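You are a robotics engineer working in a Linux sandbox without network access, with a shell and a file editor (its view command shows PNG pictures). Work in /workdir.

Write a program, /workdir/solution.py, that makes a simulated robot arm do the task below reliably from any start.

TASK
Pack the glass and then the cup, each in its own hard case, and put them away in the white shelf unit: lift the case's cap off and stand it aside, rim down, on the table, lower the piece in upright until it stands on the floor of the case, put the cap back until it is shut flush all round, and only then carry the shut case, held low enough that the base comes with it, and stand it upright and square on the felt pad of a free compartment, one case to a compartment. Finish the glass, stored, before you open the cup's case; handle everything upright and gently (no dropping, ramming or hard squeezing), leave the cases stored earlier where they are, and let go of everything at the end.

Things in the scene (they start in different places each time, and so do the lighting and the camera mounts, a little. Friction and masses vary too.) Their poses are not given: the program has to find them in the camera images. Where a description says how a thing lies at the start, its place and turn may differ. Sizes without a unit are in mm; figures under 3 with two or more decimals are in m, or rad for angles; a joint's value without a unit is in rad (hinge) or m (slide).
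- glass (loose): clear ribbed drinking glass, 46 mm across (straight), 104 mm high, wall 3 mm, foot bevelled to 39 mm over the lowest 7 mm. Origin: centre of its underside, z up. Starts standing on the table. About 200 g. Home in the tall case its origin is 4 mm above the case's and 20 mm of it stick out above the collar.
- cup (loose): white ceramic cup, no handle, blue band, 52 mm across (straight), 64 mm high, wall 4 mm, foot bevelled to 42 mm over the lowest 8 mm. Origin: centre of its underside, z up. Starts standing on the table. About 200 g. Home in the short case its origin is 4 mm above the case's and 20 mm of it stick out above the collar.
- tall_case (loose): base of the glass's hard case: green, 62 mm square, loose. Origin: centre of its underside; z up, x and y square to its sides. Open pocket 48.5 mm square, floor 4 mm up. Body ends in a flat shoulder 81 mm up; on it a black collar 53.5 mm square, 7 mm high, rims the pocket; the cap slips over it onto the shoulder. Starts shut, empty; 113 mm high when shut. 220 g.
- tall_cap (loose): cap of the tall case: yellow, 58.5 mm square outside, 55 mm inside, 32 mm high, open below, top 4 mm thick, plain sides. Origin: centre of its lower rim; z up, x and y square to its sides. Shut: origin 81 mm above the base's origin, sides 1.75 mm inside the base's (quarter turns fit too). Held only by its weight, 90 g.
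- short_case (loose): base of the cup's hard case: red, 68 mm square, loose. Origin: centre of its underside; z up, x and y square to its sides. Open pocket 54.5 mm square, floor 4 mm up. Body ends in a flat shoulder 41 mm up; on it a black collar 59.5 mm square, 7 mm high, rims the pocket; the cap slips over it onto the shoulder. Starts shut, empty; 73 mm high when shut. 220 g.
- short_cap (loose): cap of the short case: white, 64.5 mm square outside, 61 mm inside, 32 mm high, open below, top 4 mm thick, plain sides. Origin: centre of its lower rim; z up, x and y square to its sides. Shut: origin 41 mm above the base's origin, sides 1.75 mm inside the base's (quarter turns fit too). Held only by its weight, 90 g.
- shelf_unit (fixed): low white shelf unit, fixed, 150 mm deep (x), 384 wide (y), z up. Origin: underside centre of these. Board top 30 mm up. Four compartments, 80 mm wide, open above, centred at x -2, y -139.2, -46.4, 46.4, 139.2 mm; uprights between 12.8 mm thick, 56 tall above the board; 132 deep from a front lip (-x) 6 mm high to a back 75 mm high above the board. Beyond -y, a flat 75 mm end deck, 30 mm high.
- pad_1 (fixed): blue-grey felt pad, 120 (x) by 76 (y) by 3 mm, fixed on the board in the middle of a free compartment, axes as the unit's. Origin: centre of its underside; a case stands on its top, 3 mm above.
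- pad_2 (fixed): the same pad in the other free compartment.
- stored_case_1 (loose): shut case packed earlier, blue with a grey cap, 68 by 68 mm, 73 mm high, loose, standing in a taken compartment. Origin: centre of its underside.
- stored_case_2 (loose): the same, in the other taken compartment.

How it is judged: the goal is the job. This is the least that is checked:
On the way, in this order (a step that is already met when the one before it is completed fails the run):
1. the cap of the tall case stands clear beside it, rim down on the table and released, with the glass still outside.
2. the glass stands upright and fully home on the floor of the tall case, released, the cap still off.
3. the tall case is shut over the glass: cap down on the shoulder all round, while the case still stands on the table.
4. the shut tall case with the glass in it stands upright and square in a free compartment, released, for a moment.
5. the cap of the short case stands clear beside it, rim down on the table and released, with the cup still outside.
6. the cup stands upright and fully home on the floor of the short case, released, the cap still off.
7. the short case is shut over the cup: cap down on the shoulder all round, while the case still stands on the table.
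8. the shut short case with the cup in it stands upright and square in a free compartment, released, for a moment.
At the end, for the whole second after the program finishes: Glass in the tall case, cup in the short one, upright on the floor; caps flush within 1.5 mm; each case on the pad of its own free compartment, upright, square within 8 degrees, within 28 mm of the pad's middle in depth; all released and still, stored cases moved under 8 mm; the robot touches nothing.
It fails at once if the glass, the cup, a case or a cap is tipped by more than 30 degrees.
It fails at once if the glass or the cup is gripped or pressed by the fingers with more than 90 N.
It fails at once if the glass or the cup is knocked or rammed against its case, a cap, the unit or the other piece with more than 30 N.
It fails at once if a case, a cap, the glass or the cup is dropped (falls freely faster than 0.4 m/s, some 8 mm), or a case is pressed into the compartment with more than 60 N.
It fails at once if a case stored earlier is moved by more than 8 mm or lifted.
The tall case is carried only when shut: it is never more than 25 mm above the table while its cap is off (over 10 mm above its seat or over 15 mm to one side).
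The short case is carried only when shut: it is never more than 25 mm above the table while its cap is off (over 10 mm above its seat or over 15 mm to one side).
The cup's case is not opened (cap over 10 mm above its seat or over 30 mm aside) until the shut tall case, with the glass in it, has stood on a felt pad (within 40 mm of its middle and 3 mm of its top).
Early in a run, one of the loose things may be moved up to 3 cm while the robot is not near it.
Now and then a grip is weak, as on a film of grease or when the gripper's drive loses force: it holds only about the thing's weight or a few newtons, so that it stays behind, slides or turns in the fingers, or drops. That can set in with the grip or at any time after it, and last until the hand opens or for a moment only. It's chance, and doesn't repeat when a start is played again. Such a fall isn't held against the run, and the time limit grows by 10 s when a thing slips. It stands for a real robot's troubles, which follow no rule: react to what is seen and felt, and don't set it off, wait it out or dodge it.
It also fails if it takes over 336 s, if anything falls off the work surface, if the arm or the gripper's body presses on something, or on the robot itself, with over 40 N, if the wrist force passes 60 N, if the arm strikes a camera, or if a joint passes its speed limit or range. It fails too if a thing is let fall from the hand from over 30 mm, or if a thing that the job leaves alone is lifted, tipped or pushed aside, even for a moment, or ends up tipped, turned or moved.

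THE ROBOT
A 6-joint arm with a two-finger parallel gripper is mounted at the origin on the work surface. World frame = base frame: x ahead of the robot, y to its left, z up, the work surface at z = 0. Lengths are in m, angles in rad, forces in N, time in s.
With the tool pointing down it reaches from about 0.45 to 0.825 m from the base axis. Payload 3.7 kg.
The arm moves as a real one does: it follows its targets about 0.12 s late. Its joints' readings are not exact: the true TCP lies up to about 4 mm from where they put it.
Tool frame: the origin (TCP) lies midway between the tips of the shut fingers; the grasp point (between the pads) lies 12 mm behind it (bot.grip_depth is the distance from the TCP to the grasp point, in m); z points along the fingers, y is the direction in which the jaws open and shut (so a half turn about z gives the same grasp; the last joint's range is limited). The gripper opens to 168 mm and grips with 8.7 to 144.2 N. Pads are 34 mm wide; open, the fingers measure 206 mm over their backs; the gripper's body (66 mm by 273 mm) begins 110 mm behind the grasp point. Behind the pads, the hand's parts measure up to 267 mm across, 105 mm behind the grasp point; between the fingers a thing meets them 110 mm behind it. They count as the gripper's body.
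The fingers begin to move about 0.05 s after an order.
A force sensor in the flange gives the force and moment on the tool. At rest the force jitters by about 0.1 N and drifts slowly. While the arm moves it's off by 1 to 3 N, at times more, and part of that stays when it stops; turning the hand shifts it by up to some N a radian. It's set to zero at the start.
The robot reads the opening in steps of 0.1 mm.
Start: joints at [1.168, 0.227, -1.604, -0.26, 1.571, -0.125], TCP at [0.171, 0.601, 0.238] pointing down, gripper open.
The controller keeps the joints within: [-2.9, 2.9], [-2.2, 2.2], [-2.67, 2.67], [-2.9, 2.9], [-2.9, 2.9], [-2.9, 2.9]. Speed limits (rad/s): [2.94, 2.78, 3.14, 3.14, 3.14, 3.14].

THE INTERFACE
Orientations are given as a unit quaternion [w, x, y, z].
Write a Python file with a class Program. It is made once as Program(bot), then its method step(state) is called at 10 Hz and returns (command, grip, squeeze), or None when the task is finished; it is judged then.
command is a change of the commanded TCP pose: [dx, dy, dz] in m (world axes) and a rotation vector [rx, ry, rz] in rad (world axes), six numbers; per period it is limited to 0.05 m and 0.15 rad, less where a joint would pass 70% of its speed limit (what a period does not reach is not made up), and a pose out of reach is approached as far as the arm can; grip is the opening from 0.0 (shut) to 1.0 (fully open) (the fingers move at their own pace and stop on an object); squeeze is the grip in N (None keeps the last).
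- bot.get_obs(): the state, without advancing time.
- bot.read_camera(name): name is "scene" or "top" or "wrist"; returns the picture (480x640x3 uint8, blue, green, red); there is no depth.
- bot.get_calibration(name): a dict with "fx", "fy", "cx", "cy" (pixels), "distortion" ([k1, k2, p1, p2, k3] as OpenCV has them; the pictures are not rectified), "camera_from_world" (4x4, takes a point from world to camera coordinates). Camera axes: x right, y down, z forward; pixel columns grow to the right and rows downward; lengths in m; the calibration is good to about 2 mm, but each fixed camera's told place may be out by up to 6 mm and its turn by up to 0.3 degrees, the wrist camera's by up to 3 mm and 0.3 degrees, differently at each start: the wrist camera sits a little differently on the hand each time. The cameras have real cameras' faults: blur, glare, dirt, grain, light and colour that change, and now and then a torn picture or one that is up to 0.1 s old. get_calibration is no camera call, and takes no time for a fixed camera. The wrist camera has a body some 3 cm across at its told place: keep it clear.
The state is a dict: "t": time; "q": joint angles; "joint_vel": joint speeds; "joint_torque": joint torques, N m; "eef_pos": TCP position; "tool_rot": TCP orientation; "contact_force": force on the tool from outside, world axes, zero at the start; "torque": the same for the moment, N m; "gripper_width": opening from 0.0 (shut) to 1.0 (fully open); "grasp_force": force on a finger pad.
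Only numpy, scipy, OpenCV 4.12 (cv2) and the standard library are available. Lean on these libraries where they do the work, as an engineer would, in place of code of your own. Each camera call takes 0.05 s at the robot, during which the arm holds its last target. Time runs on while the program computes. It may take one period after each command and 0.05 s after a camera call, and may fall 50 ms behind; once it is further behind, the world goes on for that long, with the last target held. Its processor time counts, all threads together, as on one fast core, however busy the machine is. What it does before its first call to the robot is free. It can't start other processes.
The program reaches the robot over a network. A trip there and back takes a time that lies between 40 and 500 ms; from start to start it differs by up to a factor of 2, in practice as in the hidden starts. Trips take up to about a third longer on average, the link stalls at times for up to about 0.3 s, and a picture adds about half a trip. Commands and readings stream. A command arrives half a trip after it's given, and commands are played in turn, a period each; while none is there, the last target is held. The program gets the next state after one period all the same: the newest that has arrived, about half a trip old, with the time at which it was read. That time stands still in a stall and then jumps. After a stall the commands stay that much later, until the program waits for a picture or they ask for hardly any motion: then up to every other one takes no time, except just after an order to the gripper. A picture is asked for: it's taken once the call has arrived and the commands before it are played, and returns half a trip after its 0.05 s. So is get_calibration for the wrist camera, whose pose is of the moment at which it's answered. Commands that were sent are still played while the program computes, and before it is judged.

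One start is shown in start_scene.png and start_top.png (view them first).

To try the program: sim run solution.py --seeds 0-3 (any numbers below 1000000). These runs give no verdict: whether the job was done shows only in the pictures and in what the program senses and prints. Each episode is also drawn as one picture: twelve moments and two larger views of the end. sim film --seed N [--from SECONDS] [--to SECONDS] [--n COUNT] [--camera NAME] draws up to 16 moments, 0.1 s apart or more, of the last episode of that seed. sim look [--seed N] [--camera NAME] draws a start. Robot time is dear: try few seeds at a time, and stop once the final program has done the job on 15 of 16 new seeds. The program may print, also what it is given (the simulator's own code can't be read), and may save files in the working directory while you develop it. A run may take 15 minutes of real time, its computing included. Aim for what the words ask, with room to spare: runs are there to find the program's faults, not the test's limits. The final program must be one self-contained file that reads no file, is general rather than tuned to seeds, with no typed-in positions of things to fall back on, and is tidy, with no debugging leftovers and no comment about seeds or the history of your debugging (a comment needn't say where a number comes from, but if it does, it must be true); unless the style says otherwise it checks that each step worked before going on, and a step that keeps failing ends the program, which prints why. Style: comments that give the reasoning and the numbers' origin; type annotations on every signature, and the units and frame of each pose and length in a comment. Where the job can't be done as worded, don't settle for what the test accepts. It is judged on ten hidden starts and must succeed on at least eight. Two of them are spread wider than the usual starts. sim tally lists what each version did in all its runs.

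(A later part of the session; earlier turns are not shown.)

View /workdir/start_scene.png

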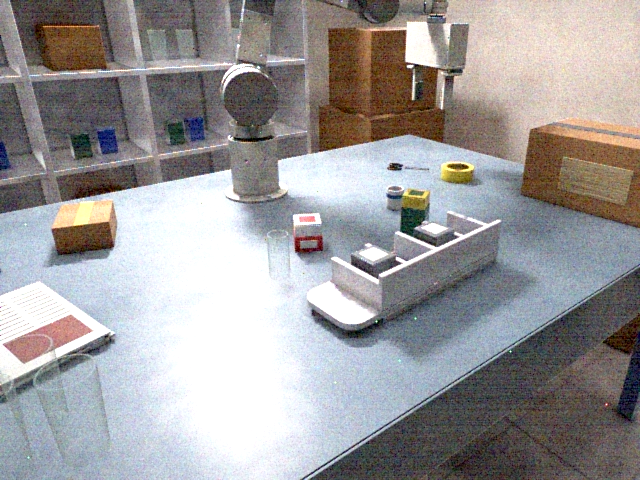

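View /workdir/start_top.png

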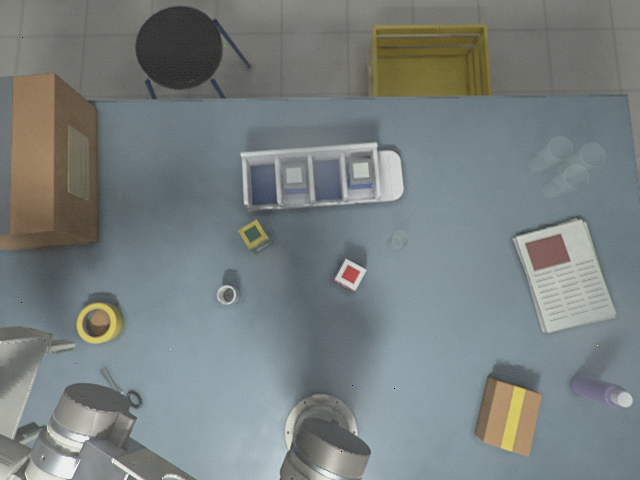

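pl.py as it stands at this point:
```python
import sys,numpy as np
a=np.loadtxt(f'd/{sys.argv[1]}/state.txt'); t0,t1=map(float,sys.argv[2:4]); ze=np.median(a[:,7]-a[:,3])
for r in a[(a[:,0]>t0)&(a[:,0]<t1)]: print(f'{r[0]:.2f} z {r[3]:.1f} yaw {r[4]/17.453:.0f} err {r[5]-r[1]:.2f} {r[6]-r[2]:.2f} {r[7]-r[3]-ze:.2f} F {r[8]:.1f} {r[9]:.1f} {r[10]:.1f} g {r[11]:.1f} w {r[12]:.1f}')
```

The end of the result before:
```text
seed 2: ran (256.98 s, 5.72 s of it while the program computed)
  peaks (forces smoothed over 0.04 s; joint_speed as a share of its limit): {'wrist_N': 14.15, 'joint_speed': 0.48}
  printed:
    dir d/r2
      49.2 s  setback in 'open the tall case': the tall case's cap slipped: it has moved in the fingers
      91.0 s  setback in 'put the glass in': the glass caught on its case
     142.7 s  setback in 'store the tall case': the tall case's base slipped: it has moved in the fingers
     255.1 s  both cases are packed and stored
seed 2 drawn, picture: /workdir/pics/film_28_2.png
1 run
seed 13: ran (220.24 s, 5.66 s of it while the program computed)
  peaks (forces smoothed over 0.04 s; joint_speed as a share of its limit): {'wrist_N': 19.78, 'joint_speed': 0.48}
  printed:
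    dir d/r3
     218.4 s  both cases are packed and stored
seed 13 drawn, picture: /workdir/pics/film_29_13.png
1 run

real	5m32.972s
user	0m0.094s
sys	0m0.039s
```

```bash
cd /workdir; grep -v -e best_yaw -e find_cap d/r2/log.txt | head -120; echo; grep -e '##' -e measure -e find_piece -e feel -e calib -e sight_load -e fit_sh -e route d/r3/log.txt
```

View /workdir/pics/film_28_2.png

```text
   0.0 find_shelf #1  (622.12,-91.13,-5.50) 0.47
   0.0 find_piece #1 cup (428.69,-139.01,0.00) 0.94
   0.0 find_piece #1 glass (565.65,280.35,0.00) 0.99
   6.3 fit_label #2 glass (535.56,179.54,-27.03) 1.00
  15.8 feel_down 3.82 above lowest
  17.1 fit_label #3 glass (534.74,179.06,-27.07) 1.00
  18.9 fit_label #4 glass (534.95,179.45,-26.99) 1.00
  21.0 fit_label #5 glass (535.34,179.72,-27.00) 1.00
  25.0 fit_label #6 glass (530.69,181.33,-26.92) 1.00
  26.9 fit_label #7 glass (531.19,181.20,-27.15) 1.00
  28.8 fit_label #8 glass (531.47,181.68,-27.12) 1.00
  28.8 calibrate 0.14 zerr -2.18 [  93.7     1.6  -219.42]
  28.8 ## done: calibrate the hand
  30.8 fit_pad #9  (614.97,-48.39,-4.56) 0.72
  30.8 ## done: measure the shelf unit
  33.5 find_piece #10 glass (559.61,279.11,0.00) 1.00
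  33.5 ## done: find the glass
  35.9 fit_label #11 glass (533.06,180.39,-26.70) 1.00
  37.8 fit_label #12 glass (533.24,180.42,-26.99) 1.00
  37.8 measure tall case's cap (533.06,180.39,-26.70) z 81.0
  40.4 fit_label #13 glass (533.41,180.31,-26.76) 1.00
  40.4 sight_load tall case's cap (0.30,0.02,-0.06) w 70.5 f 0.0
  42.4 fit_label #14 glass (533.35,180.44,-26.66) 1.00
  42.4 sight_load tall case's cap (0.21,0.13,0.04) w 58.4 f 9.0
  43.0 route [533.06 180.39] [(110, [[470, 90]])]
  44.0 fit_label #15 glass (536.76,178.56,-26.66) 1.00
  44.0 sight_load tall case's cap (4.21,0.06,0.04) w 58.4 f 9.0
  44.0 fit_label #16 glass (536.82,178.51,-26.64) 1.00
  44.0 sight_load tall case's cap (4.28,0.07,0.05) w 58.4 f 9.0
  44.0 slide 8.66
  47.4 feel_down None above lowest
  47.4 lower 0.00
  49.2 ## setback in 'open the tall case': the tall case's cap slipped: it has moved in the fingers
  50.5 fit_label #17 glass (533.76,180.13,-26.53) 1.00
  52.4 fit_label #18 glass (534.03,180.09,-26.69) 1.00
  52.4 measure tall case's cap (533.76,180.13,-26.53) z 81.0
  54.8 fit_label #19 glass (534.19,179.97,-26.61) 1.00
  54.8 sight_load tall case's cap (0.39,-0.02,-0.08) w 70.5 f 0.0
  56.8 fit_label #20 glass (534.31,180.05,-26.71) 1.00
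  56.8 sight_load tall case's cap (0.41,0.13,-0.17) w 58.6 f 9.0
  57.4 route [533.76 180.13] [(110, [[470, 90]])]
  58.4 fit_label #21 glass (534.13,180.02,-26.71) 1.00
  58.4 sight_load tall case's cap (0.42,0.14,-0.17) w 58.6 f 9.0
  58.4 slide 0.03
  63.8 feel_down 3.5 above lowest
  63.8 lower 0.50
  67.3 find_base #22 glass (532.78,180.71,-26.53) 0.86
  67.3 fit_shoulder #22 glass (532.85,180.90,-26.37) 0.88
  69.2 fit_label #23 glass (470.60,90.27,-26.65) 1.00
  69.2 measure tall case's cap (470.60,90.27,-26.65) z 0.0
  71.3 find_base #24 glass (532.84,180.61,-26.37) 0.85
  71.3 fit_shoulder #24 glass (533.00,181.03,-26.49) 0.88
  71.3 ## done: open the tall case
  73.3 find_piece #25 glass (559.31,279.17,0.00) 1.08
  73.3 measure glass (559.31,279.17,0.00) z 0.0
  75.8 find_piece #26 glass (560.07,278.89,-28.44) 1.15
  75.8 sight_load glass (0.96,-0.22,0.00) w 58.0 f 0.0
  77.7 find_piece #27 glass (560.08,279.03,-28.47) 0.86
  77.7 sight_load glass (0.76,0.20,0.00) w 45.3 f 9.0
  78.3 route [559.31 279.17] [(110, [[532, 181]])]
  78.7 find_piece #28 glass (560.15,279.05,-28.48) 0.87
  78.7 sight_load glass (0.76,0.19,0.00) w 45.3 f 9.0
  78.7 slide 0.02
  84.5 route [532.23 181.19] [(110, [[600, 310]])]
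  89.2 feel_down 3.45 above lowest
  89.2 lower 0.45
  91.0 ## setback in 'put the glass in': the glass caught on its case
  92.5 find_base #29 glass (532.45,180.70,-26.49) 0.84
  92.5 fit_shoulder #29 glass (532.50,180.93,-26.41) 0.81
  94.6 find_piece #30 glass (596.36,312.90,-26.24) 1.05
  94.6 measure glass (596.36,312.90,-26.24) z 0.0
  97.0 find_piece #31 glass (597.15,312.30,-32.29) 1.10
  97.0 sight_load glass (1.15,-0.37,0.00) w 58.0 f 0.0
  98.9 find_piece #32 glass (597.13,312.67,-32.31) 0.87
  98.9 sight_load glass (0.77,0.20,0.00) w 46.0 f 9.0
  99.4 route [596.36 312.9 ] [(110, [[531, 181]])]
  99.8 find_piece #33 glass (597.19,312.66,-32.32) 0.87
  99.8 sight_load glass (0.78,0.20,0.00) w 46.0 f 9.0
  99.8 slide 0.03
 108.8 feel_down 3.34 above lowest
 108.8 lower 0.34
 111.9 find_base #34 glass (532.39,180.81,-26.41) 0.86
 111.9 fit_shoulder #34 glass (532.44,181.14,-26.37) 0.81
 111.9 find_piece #34 glass (532.35,181.35,-31.23) 1.04
 113.9 find_piece #35 glass (532.78,181.30,-31.23) 0.91
 113.9 measure glass (532.35,181.35,-31.23) z 4.0
 113.9 ## done: put the glass in
 113.9 measure tall case's cap (470.60,90.27,-26.65) z 0.0
 116.6 fit_label #36 glass (470.92,89.94,-26.61) 1.00
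 116.6 sight_load tall case's cap (0.30,-0.69,-0.01) w 70.5 f 0.0
 118.5 fit_label #37 glass (471.04,90.32,-26.60) 1.00
 118.5 sight_load tall case's cap (0.10,0.12,0.05) w 58.4 f 9.0
 119.1 route [470.6   90.27] [(130, [[532, 181]])]
 119.5 fit_label #38 glass (470.73,90.32,-26.60) 1.00
 119.5 sight_load tall case's cap (0.10,0.12,0.05) w 58.4 f 9.0
 119.5 slide -0.01
 126.4 feel_down 2.88 above lowest
 129.6 fit_label #39 glass (532.81,181.35,-26.37) 1.00
 131.6 fit_label #40 glass (533.06,181.33,-26.38) 1.00
 131.6 measure tall case's cap (532.81,181.35,-26.37) z 81.0
 131.6 ## done: shut the tall case
 131.6 measure tall case's cap (532.81,181.35,-26.37) z 81.0
 133.2 fit_label #41 glass (533.19,181.20,-26.53) 1.00
 133.2 sight_load tall case's base (0.48,-0.19,-0.19) w 74.0 f 0.0
 135.7 fit_label #42 glass (533.58,181.85,-26.22) 1.00
 135.7 sight_load tall case's base (0.42,0.77,0.15) w 62.0 f 20.0
 136.2 route [532.81 181.35] [(58, [[520, 170], [480, 130], [480, 60], [490, 50]]), (128, [[610, -48]])]
 136.8 fit_label #43 glass (536.62,180.19,-26.31) 1.00
 136.8 sight_load tall case's base (3.96,0.66,0.06) w 62.0 f 20.0
 136.8 fit_label #44 glass (536.85,180.08,-26.36) 1.00
 136.8 sight_load tall case's base (4.23,0.65,0.00) w 62.0 f 20.0
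 136.8 slide 6.81
 140.3 feel_down None above lowest
 140.3 lower 0.00
 142.7 ## setback in 'store the tall case': the tall case's base slipped: it has moved in the fingers
 144.1 fit_label #45 glass (532.67,182.28,-26.08) 1.00
 146.0 fit_label #46 glass (532.92,182.23,-26.28) 1.00
 146.0 measure tall case's cap (532.67,182.28,-26.08) z 81.0
 148.6 fit_label #47 glass (533.07,182.12,-26.23) 1.00
 148.6 sight_load tall case's base (0.37,-0.04,-0.15) w 74.0 f 0.0

   0.0 find_piece #1 cup (397.30,-145.28,0.00) 0.96
   0.0 find_piece #1 glass (393.74,-186.65,0.00) 0.48
  15.8 feel_down 3.97 above lowest
  28.5 calibrate 0.17 zerr -2.03 [  91.76    0.62 -217.31]
  28.5 ## done: calibrate the hand
  30.8 ## done: measure the shelf unit
  33.4 find_piece #10 glass (399.68,-210.61,0.00) 0.41
  33.4 find_piece #10 glass (399.68,-210.61,0.00) 0.41
  33.4 find_piece #10 glass (398.93,-345.05,0.00) 0.40
  35.8 find_piece #11 glass (393.87,-347.33,0.00) 0.93
  35.8 ## done: find the glass
  42.8 measure tall case's cap (452.28,214.99,27.36) z 81.0
  45.1 sight_load tall case's cap (0.22,-0.29,0.10) w 70.5 f 0.0
  47.0 sight_load tall case's cap (0.27,0.18,-0.15) w 58.6 f 9.0
  47.6 route [452.28 214.99] [(110, [[540, 280]])]
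  48.6 sight_load tall case's cap (0.28,0.19,-0.13) w 58.6 f 9.0
  54.1 feel_down 2.99 above lowest
  57.5 fit_shoulder #18 glass (451.73,215.10,27.77) 0.91
  59.5 measure tall case's cap (540.23,280.35,-62.67) z 0.0
  61.4 fit_shoulder #20 glass (451.77,215.09,27.53) 0.91
  61.4 ## done: open the tall case
  64.4 find_piece #21 glass (393.81,-347.16,0.00) 0.96
  64.4 measure glass (393.81,-347.16,0.00) z 0.0
  67.0 find_piece #22 glass (394.14,-347.97,-66.40) 1.21
  67.0 sight_load glass (0.51,-0.08,0.00) w 58.0 f 0.0
  68.9 find_piece #23 glass (394.27,-347.88,-66.40) 0.89
  68.9 sight_load glass (0.74,0.09,0.00) w 45.5 f 9.0
  69.4 route [ 393.81 -347.16] [(22, [[510, -210]]), (86, [[510, -90]]), (22, [[510, 140]]), (110, [[451, 215]])]
  69.8 find_piece #24 glass (394.12,-347.70,-66.40) 0.88
  69.8 sight_load glass (0.75,0.11,0.00) w 45.5 f 9.0
  71.9 find_piece #25 glass (509.96,-210.94,-65.85) 0.82
  71.9 sight_load glass (0.73,0.09,0.00) w 45.5 f 9.0
  76.8 find_piece #26 glass (510.22,138.70,-64.80) 0.77
  76.8 sight_load glass (0.92,0.02,0.00) w 45.5 f 9.0
  85.3 feel_down 3.22 above lowest
  88.4 fit_shoulder #27 glass (451.73,215.27,27.68) 0.81
  88.4 find_piece #27 glass (452.03,215.68,-64.54) 1.02
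  90.3 find_piece #28 glass (452.21,215.42,-64.54) 0.85
  90.3 measure glass (452.03,215.68,-64.54) z 4.0
  90.3 ## done: put the glass in
  90.3 measure tall case's cap (540.23,280.35,-62.67) z 0.0
  92.9 sight_load tall case's cap (0.78,-0.37,-0.35) w 70.5 f 0.0
  94.9 sight_load tall case's cap (0.56,0.20,-0.07) w 58.6 f 9.0
  95.4 route [540.23 280.35] [(130, [[451, 215]])]
  95.8 sight_load tall case's cap (0.53,0.25,-0.25) w 58.6 f 9.0
 101.0 feel_down 10.36 above lowest
 101.0 sight_load tall case's cap (0.57,0.18,-0.09) w 58.6 f 9.0
 105.0 feel_down 3.52 above lowest
 109.9 measure tall case's cap (452.43,215.00,-62.24) z 81.0
 109.9 ## done: shut the tall case
 109.9 measure tall case's cap (452.43,215.00,-62.24) z 81.0
 112.3 sight_load tall case's base (0.25,-0.34,0.15) w 74.0 f 0.0
 114.7 sight_load tall case's base (0.40,0.82,-0.02) w 62.0 f 20.0
 115.3 route [452.43 215.  ] [(58, [[509, 74]])]
 115.9 sight_load tall case's base (0.41,0.82,-0.03) w 62.0 f 20.0
 118.2 sight_load tall case's base (0.45,0.63,0.10) w 62.0 f 20.0
 123.8 feel_down 2.81 above lowest
 129.0 measure tall case's cap (658.30,66.41,-93.06) z 114.0
 129.0 ## done: store the tall case
 133.6 measure short case's cap (348.30,267.96,-6.71) z 41.0
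 136.6 sight_load short case's cap (0.17,-0.12,-0.20) w 76.5 f 0.0
 138.5 sight_load short case's cap (0.21,0.00,-0.03) w 64.6 f 9.0
 139.0 route [348.3  267.96] [(70, [[460, 250]])]
 140.1 sight_load short case's cap (0.24,0.01,-0.02) w 64.6 f 9.0
 145.2 feel_down 3.09 above lowest
 148.9 fit_shoulder #46 cup (347.55,268.20,-6.90) 0.78
 151.0 measure short case's cap (459.98,250.35,-6.83) z 0.0
 152.9 fit_shoulder #48 cup (347.62,267.95,-6.94) 1.00
 152.9 ## done: open the short case
 155.6 find_piece #49 cup (406.59,-166.69,0.00) 1.06
 157.2 find_piece #50 cup (406.60,-166.54,0.00) 1.04
 157.2 measure cup (406.60,-166.54,0.00) z 0.0
 160.2 find_piece #51 cup (406.65,-167.41,-7.28) 0.94
 160.2 sight_load cup (0.17,-0.81,0.00) w 64.1 f 0.0
 162.0 find_piece #52 cup (406.99,-166.65,-7.28) 0.87
 162.0 sight_load cup (0.23,-0.03,0.00) w 51.9 f 9.0
 162.7 route [ 406.6  -166.54] [(22, [[410, 80], [390, 150], [380, 160]]), (70, [[347, 268]])]
 163.1 find_piece #53 cup (407.23,-166.79,-7.28) 0.86
 163.1 sight_load cup (0.24,-0.02,0.00) w 51.9 f 9.0
 166.9 find_piece #54 cup (381.17,159.92,-7.28) 0.89
 166.9 sight_load cup (0.24,-0.03,0.00) w 51.9 f 9.0
 174.6 feel_down 3.2 above lowest
 178.0 fit_shoulder #55 cup (347.52,268.05,-6.86) 0.94
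 178.0 find_piece #55 cup (347.49,268.59,-7.37) 1.12
 180.1 find_piece #56 cup (347.98,268.63,-7.37) 1.19
 180.1 measure cup (347.49,268.59,-7.37) z 4.0
 180.1 ## done: put the cup in
 180.1 measure short case's cap (459.98,250.35,-6.83) z 0.0
 183.4 sight_load short case's cap (0.71,-0.25,0.05) w 76.5 f 0.0
 185.3 sight_load short case's cap (0.53,-0.01,0.15) w 64.4 f 9.0
 185.9 route [459.98 250.35] [(90, [[346, 268]])]
 186.3 sight_load short case's cap (0.54,-0.01,0.14) w 64.4 f 9.0
 193.2 feel_down 3.47 above lowest
 198.4 measure short case's cap (347.65,268.59,-6.86) z 41.0
 198.4 ## done: shut the short case
 198.4 measure short case's cap (347.65,268.59,-6.86) z 41.0
 200.6 sight_load short case's base (0.21,-0.07,0.03) w 80.0 f 0.0
 203.1 sight_load short case's base (0.46,0.64,0.09) w 68.0 f 20.0
 203.6 route [347.65 268.59] [(58, [[511, 167]])]
 204.0 sight_load short case's base (0.46,0.62,0.10) w 68.0 f 20.0
 207.2 sight_load short case's base (0.61,0.77,0.03) w 68.0 f 20.0
 213.0 feel_down 2.75 above lowest
 218.4 measure short case's cap (663.27,159.07,-93.11) z 74.0
 218.4 ## done: store the short case
 218.4 ## both cases are packed and stored
```

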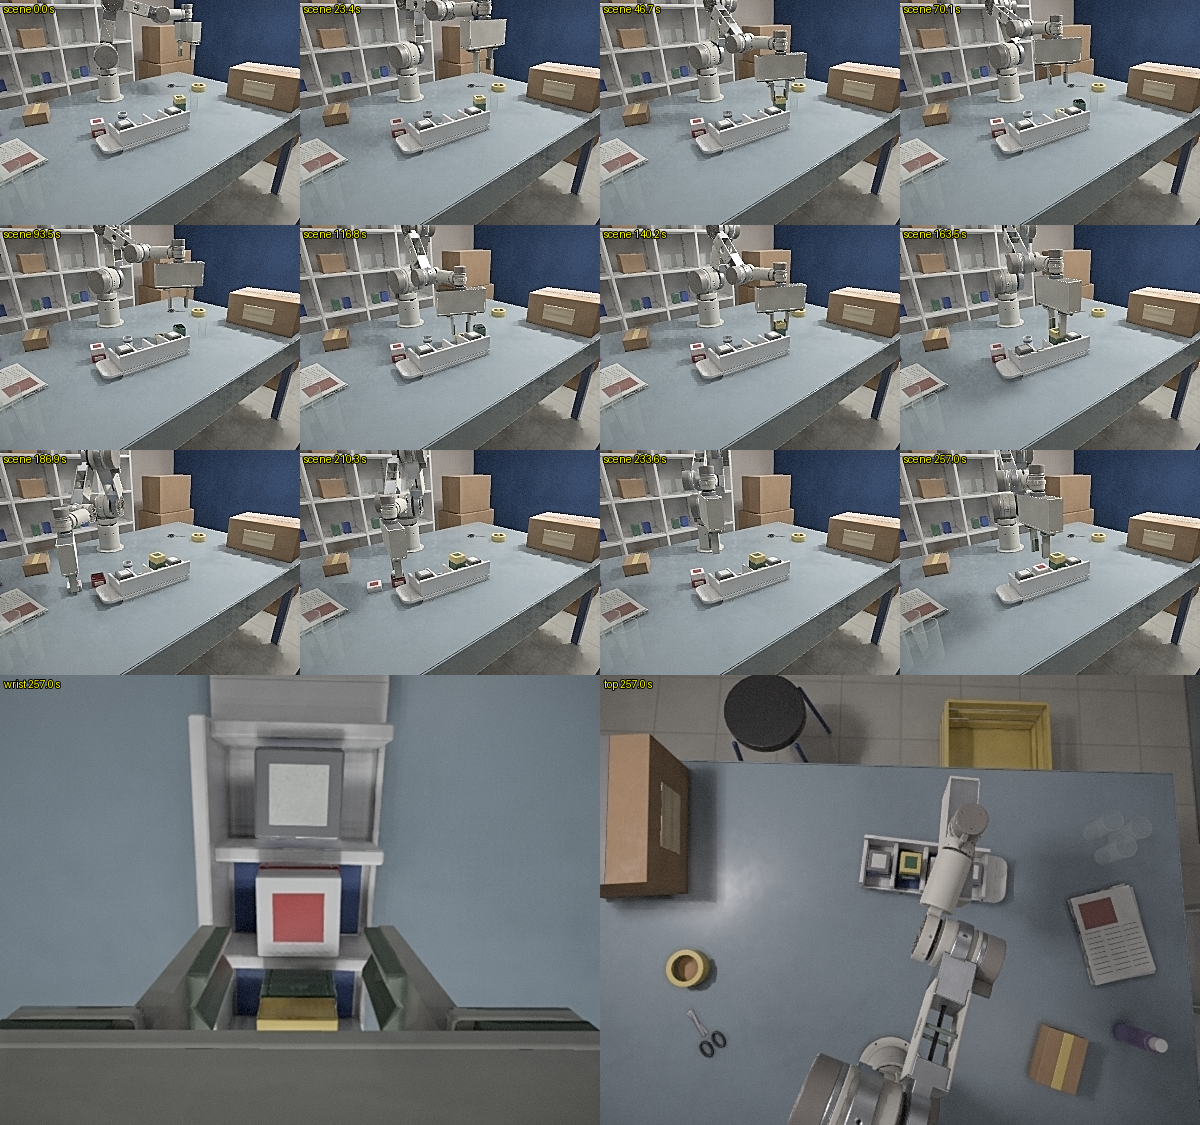

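```bash
cd /workdir; python3 pl.py r2 80.5 84; echo; python3 pl.py r2 102.5 109; sim film --seed 13 --from 2 --to 62 --n 16 --camera top; cat > t7.py <<'E'
import pickle,sys
exec(open('solution.py').read())
np.set_printoptions(precision=2,suppress=True,linewidth=200)
def ld(r,n):
    im,K,D,T=pickle.load(open(f'd/{r}/{n}.pkl','rb')); return Shot(im.astype('f4'),K,D,T)
if __name__=='__main__':
  out=[]
  for r,n,k,x,y,a in (('r1',28,GLASS,358.1,-372.59,25.54),('r2',24,GLASS,533,181.03,-26.49),('r2',34,GLASS,532.44,181.14,-26.37),('r3',27,GLASS,451.73,215.27,27.68),('r3',46,CUP,347.55,268.2,-6.9)):
    sh=ld(r,n); c=Spot(np.array([x,y])*MM,np.radians(a)); p=sh.plan(Grid(c,(.038,.038),.0002),k.shoulder)
    f=cv2.cvtColor(np.clip(128+2*(p[...,0]-p[...,k.colour]),0,255),cv2.COLOR_GRAY2BGR); h=int(k.body/2/.0002)
    for q in (p,f):
        for s in (-1,1): q[190+s*h,::6]=(0,0,255); q[::6,190+s*h]=(0,0,255)
    out.append(np.vstack([p,f]))
  cv2.imwrite('m.png',np.hstack(out).astype('u1'))
E
python3 t7.py
```

View /workdir/m.png

View /workdir/pics/part_13_0.png

```text
80.54 z 198.0 yaw -27 err 7.59 28.64 -0.60 F -2.7 -0.3 -1.6 g 9.0 w 45.3
80.64 z 198.0 yaw -27 err 7.84 28.44 0.02 F -3.3 -0.4 -2.3 g 9.0 w 45.3
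80.74 z 198.0 yaw -27 err 7.07 24.83 0.43 F -4.4 -1.3 -2.6 g 9.0 w 45.3
80.84 z 198.0 yaw -26 err 5.39 18.03 0.78 F -3.3 -1.8 -0.8 g 9.0 w 45.3
80.94 z 198.0 yaw -26 err 3.36 10.07 0.94 F -3.9 -2.4 -2.0 g 9.0 w 45.3
81.04 z 198.0 yaw -26 err 1.59 3.78 0.70 F -3.8 -1.9 -1.6 g 9.0 w 45.3
81.14 z 197.5 yaw -26 err 0.49 0.83 0.63 F -3.2 -2.3 -1.3 g 9.0 w 45.3
81.24 z 195.5 yaw -26 err 0.04 0.39 2.04 F -3.3 -1.2 -1.5 g 9.0 w 45.3
81.34 z 191.5 yaw -26 err 0.18 0.43 5.64 F -3.3 -0.9 -1.1 g 9.0 w 45.3
81.44 z 186.5 yaw -26 err 0.32 0.46 8.56 F -3.2 -0.7 -0.8 g 9.0 w 45.3
81.54 z 182.5 yaw -26 err 0.10 0.39 8.12 F -2.4 -0.7 -2.2 g 9.0 w 45.3
81.64 z 180.5 yaw -26 err -0.35 0.32 4.75 F -2.4 -0.3 -2.1 g 9.0 w 45.3
81.74 z 180.0 yaw -26 err -0.60 0.25 1.24 F -3.4 -0.9 -2.1 g 9.0 w 45.3
81.84 z 180.0 yaw -26 err -0.47 0.17 -0.37 F -3.2 -1.4 -2.3 g 9.0 w 45.3
81.94 z 180.0 yaw -26 err -0.13 0.14 -0.32 F -3.1 -1.2 -1.6 g 9.0 w 45.3
82.04 z 180.0 yaw -26 err 0.01 0.08 -0.25 F -3.2 -1.2 -1.6 g 9.0 w 45.3
82.14 z 180.0 yaw -26 err 0.03 0.08 -0.25 F -3.1 -1.3 -1.5 g 9.0 w 45.3
82.24 z 179.9 yaw -26 err -0.04 0.07 -0.20 F -3.4 -1.3 -1.9 g 9.0 w 45.3
82.34 z 179.4 yaw -26 err -0.08 0.03 0.19 F -3.5 -1.0 -1.7 g 9.0 w 45.3
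82.44 z 178.5 yaw -26 err -0.03 0.05 1.11 F -3.6 -1.5 -1.7 g 9.0 w 45.3
82.54 z 177.2 yaw -26 err 0.11 0.08 2.27 F -3.3 -1.6 -1.4 g 9.0 w 45.3
82.63 z 175.8 yaw -26 err 0.16 0.09 2.91 F -3.1 -1.5 -1.6 g 9.0 w 45.3
82.74 z 174.4 yaw -26 err 0.01 0.04 2.55 F -3.1 -1.5 -1.8 g 9.0 w 45.3
82.84 z 173.0 yaw -26 err -0.10 0.04 2.29 F -3.4 -0.9 -1.9 g 9.0 w 45.3
82.94 z 171.6 yaw -26 err -0.08 0.02 2.24 F -3.8 -0.7 -1.7 g 9.0 w 45.3
83.04 z 170.2 yaw -26 err -0.08 0.03 2.24 F -3.7 -1.2 -1.7 g 9.0 w 45.3
83.14 z 168.8 yaw -26 err -0.07 0.01 2.28 F -4.2 -0.3 -1.7 g 9.0 w 45.3
83.24 z 167.5 yaw -26 err -0.04 -0.01 2.21 F -3.7 -0.3 -1.9 g 9.0 w 45.3
83.34 z 166.6 yaw -26 err 0.03 -0.01 1.83 F -3.3 -0.2 -0.2 g 9.0 w 45.3
83.44 z 166.1 yaw -26 err 0.57 -0.20 1.66 F -3.0 -1.7 4.0 g 9.0 w 45.3
83.54 z 166.0 yaw -26 err 0.79 -0.29 1.21 F -2.5 -1.3 5.6 g 9.0 w 45.3
83.64 z 166.3 yaw -26 err 0.71 -0.31 0.39 F -3.2 -0.8 3.7 g 9.0 w 45.3
83.74 z 167.8 yaw -26 err 0.41 -0.36 -1.51 F -3.8 -1.1 2.6 g 9.0 w 45.3
83.84 z 171.0 yaw -26 err 0.05 -0.40 -4.95 F -2.7 -0.9 2.8 g 9.0 w 45.3
83.94 z 175.9 yaw -26 err -1.21 -0.26 -9.65 F -2.7 -0.6 -0.3 g 9.0 w 45.3

102.51 z 198.0 yaw -31 err 2.31 3.42 1.02 F -3.0 -1.6 -1.8 g 9.0 w 46.0
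102.61 z 197.5 yaw -31 err 0.71 0.73 0.86 F -3.6 -1.6 -1.1 g 9.0 w 46.0
102.70 z 195.5 yaw -31 err 0.11 0.30 2.13 F -3.5 -1.1 -1.6 g 9.0 w 46.0
102.81 z 191.5 yaw -31 err 0.22 0.33 5.61 F -3.8 -1.2 -1.2 g 9.0 w 46.0
102.91 z 186.5 yaw -31 err 0.33 0.34 8.43 F -3.7 -1.3 -0.7 g 9.0 w 46.0
103.01 z 182.5 yaw -31 err 0.11 0.28 8.02 F -3.5 -1.4 -1.7 g 9.0 w 46.0
103.11 z 180.5 yaw -31 err -0.31 0.19 4.70 F -3.9 -0.5 -1.5 g 9.0 w 46.0
103.21 z 180.0 yaw -31 err -0.58 0.15 1.23 F -3.9 -0.9 -2.5 g 9.0 w 46.0
103.31 z 180.0 yaw -31 err -0.43 0.08 -0.35 F -3.7 -0.9 -2.7 g 9.0 w 46.0
103.41 z 180.0 yaw -31 err -0.12 0.06 -0.35 F -3.5 -1.0 -2.0 g 9.0 w 46.0
103.51 z 180.0 yaw -31 err 0.02 0.05 -0.25 F -3.3 -0.9 -1.9 g 9.0 w 46.0
103.61 z 180.0 yaw -31 err 0.04 0.01 -0.25 F -3.4 -0.9 -1.9 g 9.0 w 46.0
103.71 z 179.9 yaw -31 err -0.04 -0.01 -0.23 F -3.3 -0.8 -1.9 g 9.0 w 46.0
103.81 z 179.4 yaw -31 err -0.08 -0.04 0.19 F -3.2 -0.7 -2.0 g 9.0 w 46.0
103.91 z 178.5 yaw -31 err -0.01 -0.02 1.09 F -3.5 -0.9 -1.8 g 9.0 w 46.0
104.01 z 177.2 yaw -31 err 0.12 0.01 2.27 F -3.2 -0.7 -1.7 g 9.0 w 46.0
104.11 z 175.8 yaw -31 err 0.16 0.03 2.80 F -2.9 -0.9 -1.2 g 9.0 w 46.0
104.20 z 174.4 yaw -31 err 0.03 0.00 2.72 F -3.1 -0.2 -1.5 g 9.0 w 46.0
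104.31 z 173.0 yaw -31 err -0.09 0.00 2.31 F -3.6 -0.5 -1.9 g 9.0 w 46.0
104.41 z 171.6 yaw -31 err -0.09 -0.03 2.23 F -3.4 -0.4 -1.7 g 9.0 w 46.0
104.51 z 170.2 yaw -31 err -0.06 -0.02 2.27 F -3.2 -0.4 -1.4 g 9.0 w 46.0
104.61 z 168.8 yaw -31 err -0.04 -0.02 2.32 F -3.5 -0.4 -1.6 g 9.0 w 46.0
104.71 z 167.5 yaw -31 err -0.05 -0.01 2.18 F -3.2 -0.8 -2.2 g 9.0 w 46.0
104.81 z 166.6 yaw -31 err -0.02 -0.02 1.78 F -3.4 -0.8 -1.5 g 9.0 w 46.0
104.91 z 166.1 yaw -31 err -0.08 -0.03 0.97 F -3.2 -1.1 -2.0 g 9.0 w 46.0
105.00 z 166.0 yaw -31 err -0.12 -0.04 0.24 F -3.3 -1.1 -1.5 g 9.0 w 46.0
105.11 z 165.9 yaw -31 err -0.08 -0.02 -0.04 F -3.5 -1.1 -1.6 g 9.0 w 46.0
105.21 z 165.3 yaw -31 err -0.03 -0.01 0.47 F -3.8 -1.4 -1.4 g 9.0 w 46.0
105.31 z 164.0 yaw -31 err 0.06 0.02 1.73 F -3.4 -1.0 -1.4 g 9.0 w 46.0
105.41 z 161.6 yaw -31 err 0.10 0.04 3.44 F -3.8 -1.0 -0.9 g 9.0 w 46.0
105.51 z 158.2 yaw -31 err 0.11 0.05 5.28 F -3.8 -0.8 -0.9 g 9.0 w 46.0
105.61 z 154.0 yaw -31 err 0.11 0.05 6.85 F -3.2 -0.6 -0.5 g 9.0 w 46.0
105.71 z 149.3 yaw -31 err 0.01 0.04 7.78 F -3.6 -1.2 -1.1 g 9.0 w 46.0
105.81 z 144.6 yaw -31 err -0.05 0.02 8.16 F -2.2 -0.7 -2.0 g 9.0 w 46.0
105.91 z 139.8 yaw -31 err -0.14 0.01 8.17 F -3.6 -0.1 -1.1 g 9.0 w 46.0
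106.01 z 135.0 yaw -31 err -0.13 0.02 8.19 F -3.0 -0.8 -1.6 g 9.0 w 46.0
106.11 z 130.2 yaw -31 err -0.10 0.03 8.24 F -3.5 -0.6 -1.2 g 9.0 w 46.0
106.21 z 125.5 yaw -31 err -0.07 0.03 8.32 F -3.4 -0.1 -1.7 g 9.0 w 46.0
106.31 z 120.7 yaw -31 err -0.05 0.04 8.37 F -3.2 -0.9 -1.5 g 9.0 w 46.0
106.41 z 116.0 yaw -31 err -0.05 0.02 8.36 F -3.2 -1.3 -1.4 g 9.0 w 46.0
106.51 z 111.2 yaw -31 err -0.02 0.03 8.41 F -3.5 -1.6 -1.1 g 9.0 w 46.0
106.61 z 106.5 yaw -31 err -0.04 0.03 8.26 F -3.6 -1.1 -0.8 g 9.0 w 46.0
106.71 z 102.3 yaw -31 err -0.05 0.02 7.72 F -3.9 -0.5 -1.5 g 9.0 w 46.0
106.81 z 98.9 yaw -31 err -0.08 0.02 6.55 F -3.5 -0.8 -1.1 g 9.0 w 46.0
106.91 z 96.5 yaw -31 err -0.15 0.01 4.81 F -2.8 -0.7 -2.0 g 9.0 w 46.0
107.01 z 95.2 yaw -31 err -0.17 -0.01 2.95 F -2.4 -0.5 -1.4 g 9.0 w 46.0
107.11 z 94.6 yaw -31 err -0.14 0.00 1.38 F -2.3 -1.6 -0.8 g 9.0 w 46.0
107.21 z 94.5 yaw -31 err -0.09 0.01 0.39 F -2.6 -0.8 -1.1 g 9.0 w 46.0
107.31 z 94.5 yaw -31 err -0.01 0.03 0.04 F -3.1 -0.7 -1.2 g 9.0 w 46.0
107.41 z 94.5 yaw -31 err 0.03 0.03 0.01 F -3.3 -0.7 -1.3 g 9.0 w 46.0
107.51 z 94.5 yaw -31 err 0.05 0.04 0.02 F -3.3 -0.7 -1.4 g 9.0 w 46.0
107.61 z 94.5 yaw -31 err 0.03 0.03 -0.03 F -3.2 -0.5 -1.2 g 9.0 w 46.0
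107.71 z 94.5 yaw -31 err 0.00 0.02 -0.13 F -3.0 -0.5 -1.3 g 9.0 w 46.0
107.81 z 94.2 yaw -31 err 0.00 0.03 0.14 F -3.1 -0.5 -1.3 g 9.0 w 46.0
107.91 z 93.9 yaw -31 err 0.02 0.04 0.38 F -3.2 -0.4 -1.2 g 9.0 w 46.0
108.01 z 93.6 yaw -31 err 0.00 0.04 0.39 F -3.2 -0.7 -1.3 g 9.0 w 46.0
108.11 z 93.3 yaw -31 err -0.03 0.02 0.33 F -3.3 -0.6 -1.2 g 9.0 w 46.0
108.21 z 93.0 yaw -31 err -0.04 0.02 0.30 F -3.4 -0.9 -1.4 g 9.0 w 46.0
108.31 z 92.7 yaw -31 err -0.03 0.02 0.31 F -3.2 -0.7 -1.1 g 9.0 w 46.0
108.41 z 92.4 yaw -31 err -0.05 0.02 0.31 F -3.1 -0.9 -1.2 g 9.0 w 46.0
108.51 z 92.1 yaw -31 err -0.04 0.01 0.32 F -2.8 -0.8 -1.1 g 9.0 w 46.0
108.61 z 91.8 yaw -31 err 0.09 0.05 0.46 F -3.2 -1.1 0.7 g 9.0 w 46.0
108.71 z 91.5 yaw -31 err 0.30 0.09 0.71 F -4.0 -1.2 3.8 g 9.0 w 46.0
108.81 z 91.9 yaw -31 err 0.53 0.12 0.25 F -5.0 -1.5 7.0 g 9.0 w 46.0
108.91 z 91.9 yaw -31 err 0.62 0.15 0.22 F -5.0 -1.6 8.2 g 9.0 w 46.0
picture: /workdir/pics/part_1_13.png
```

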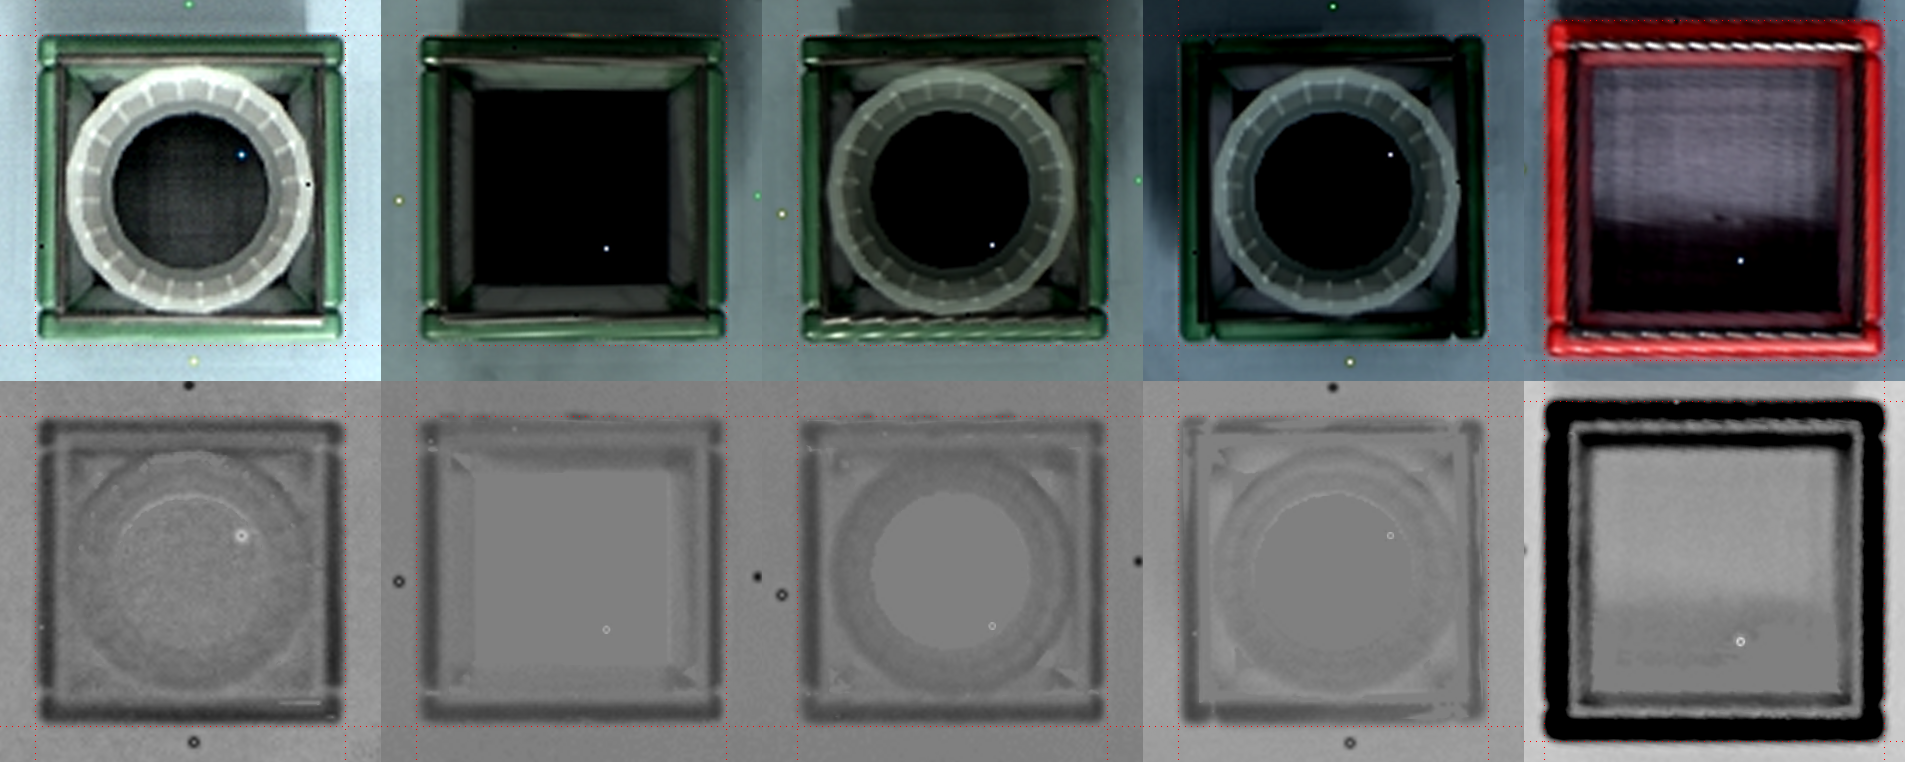

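```text
The path /workdir/pics/part_13_0.png does not exist. Please provide a valid path.
```

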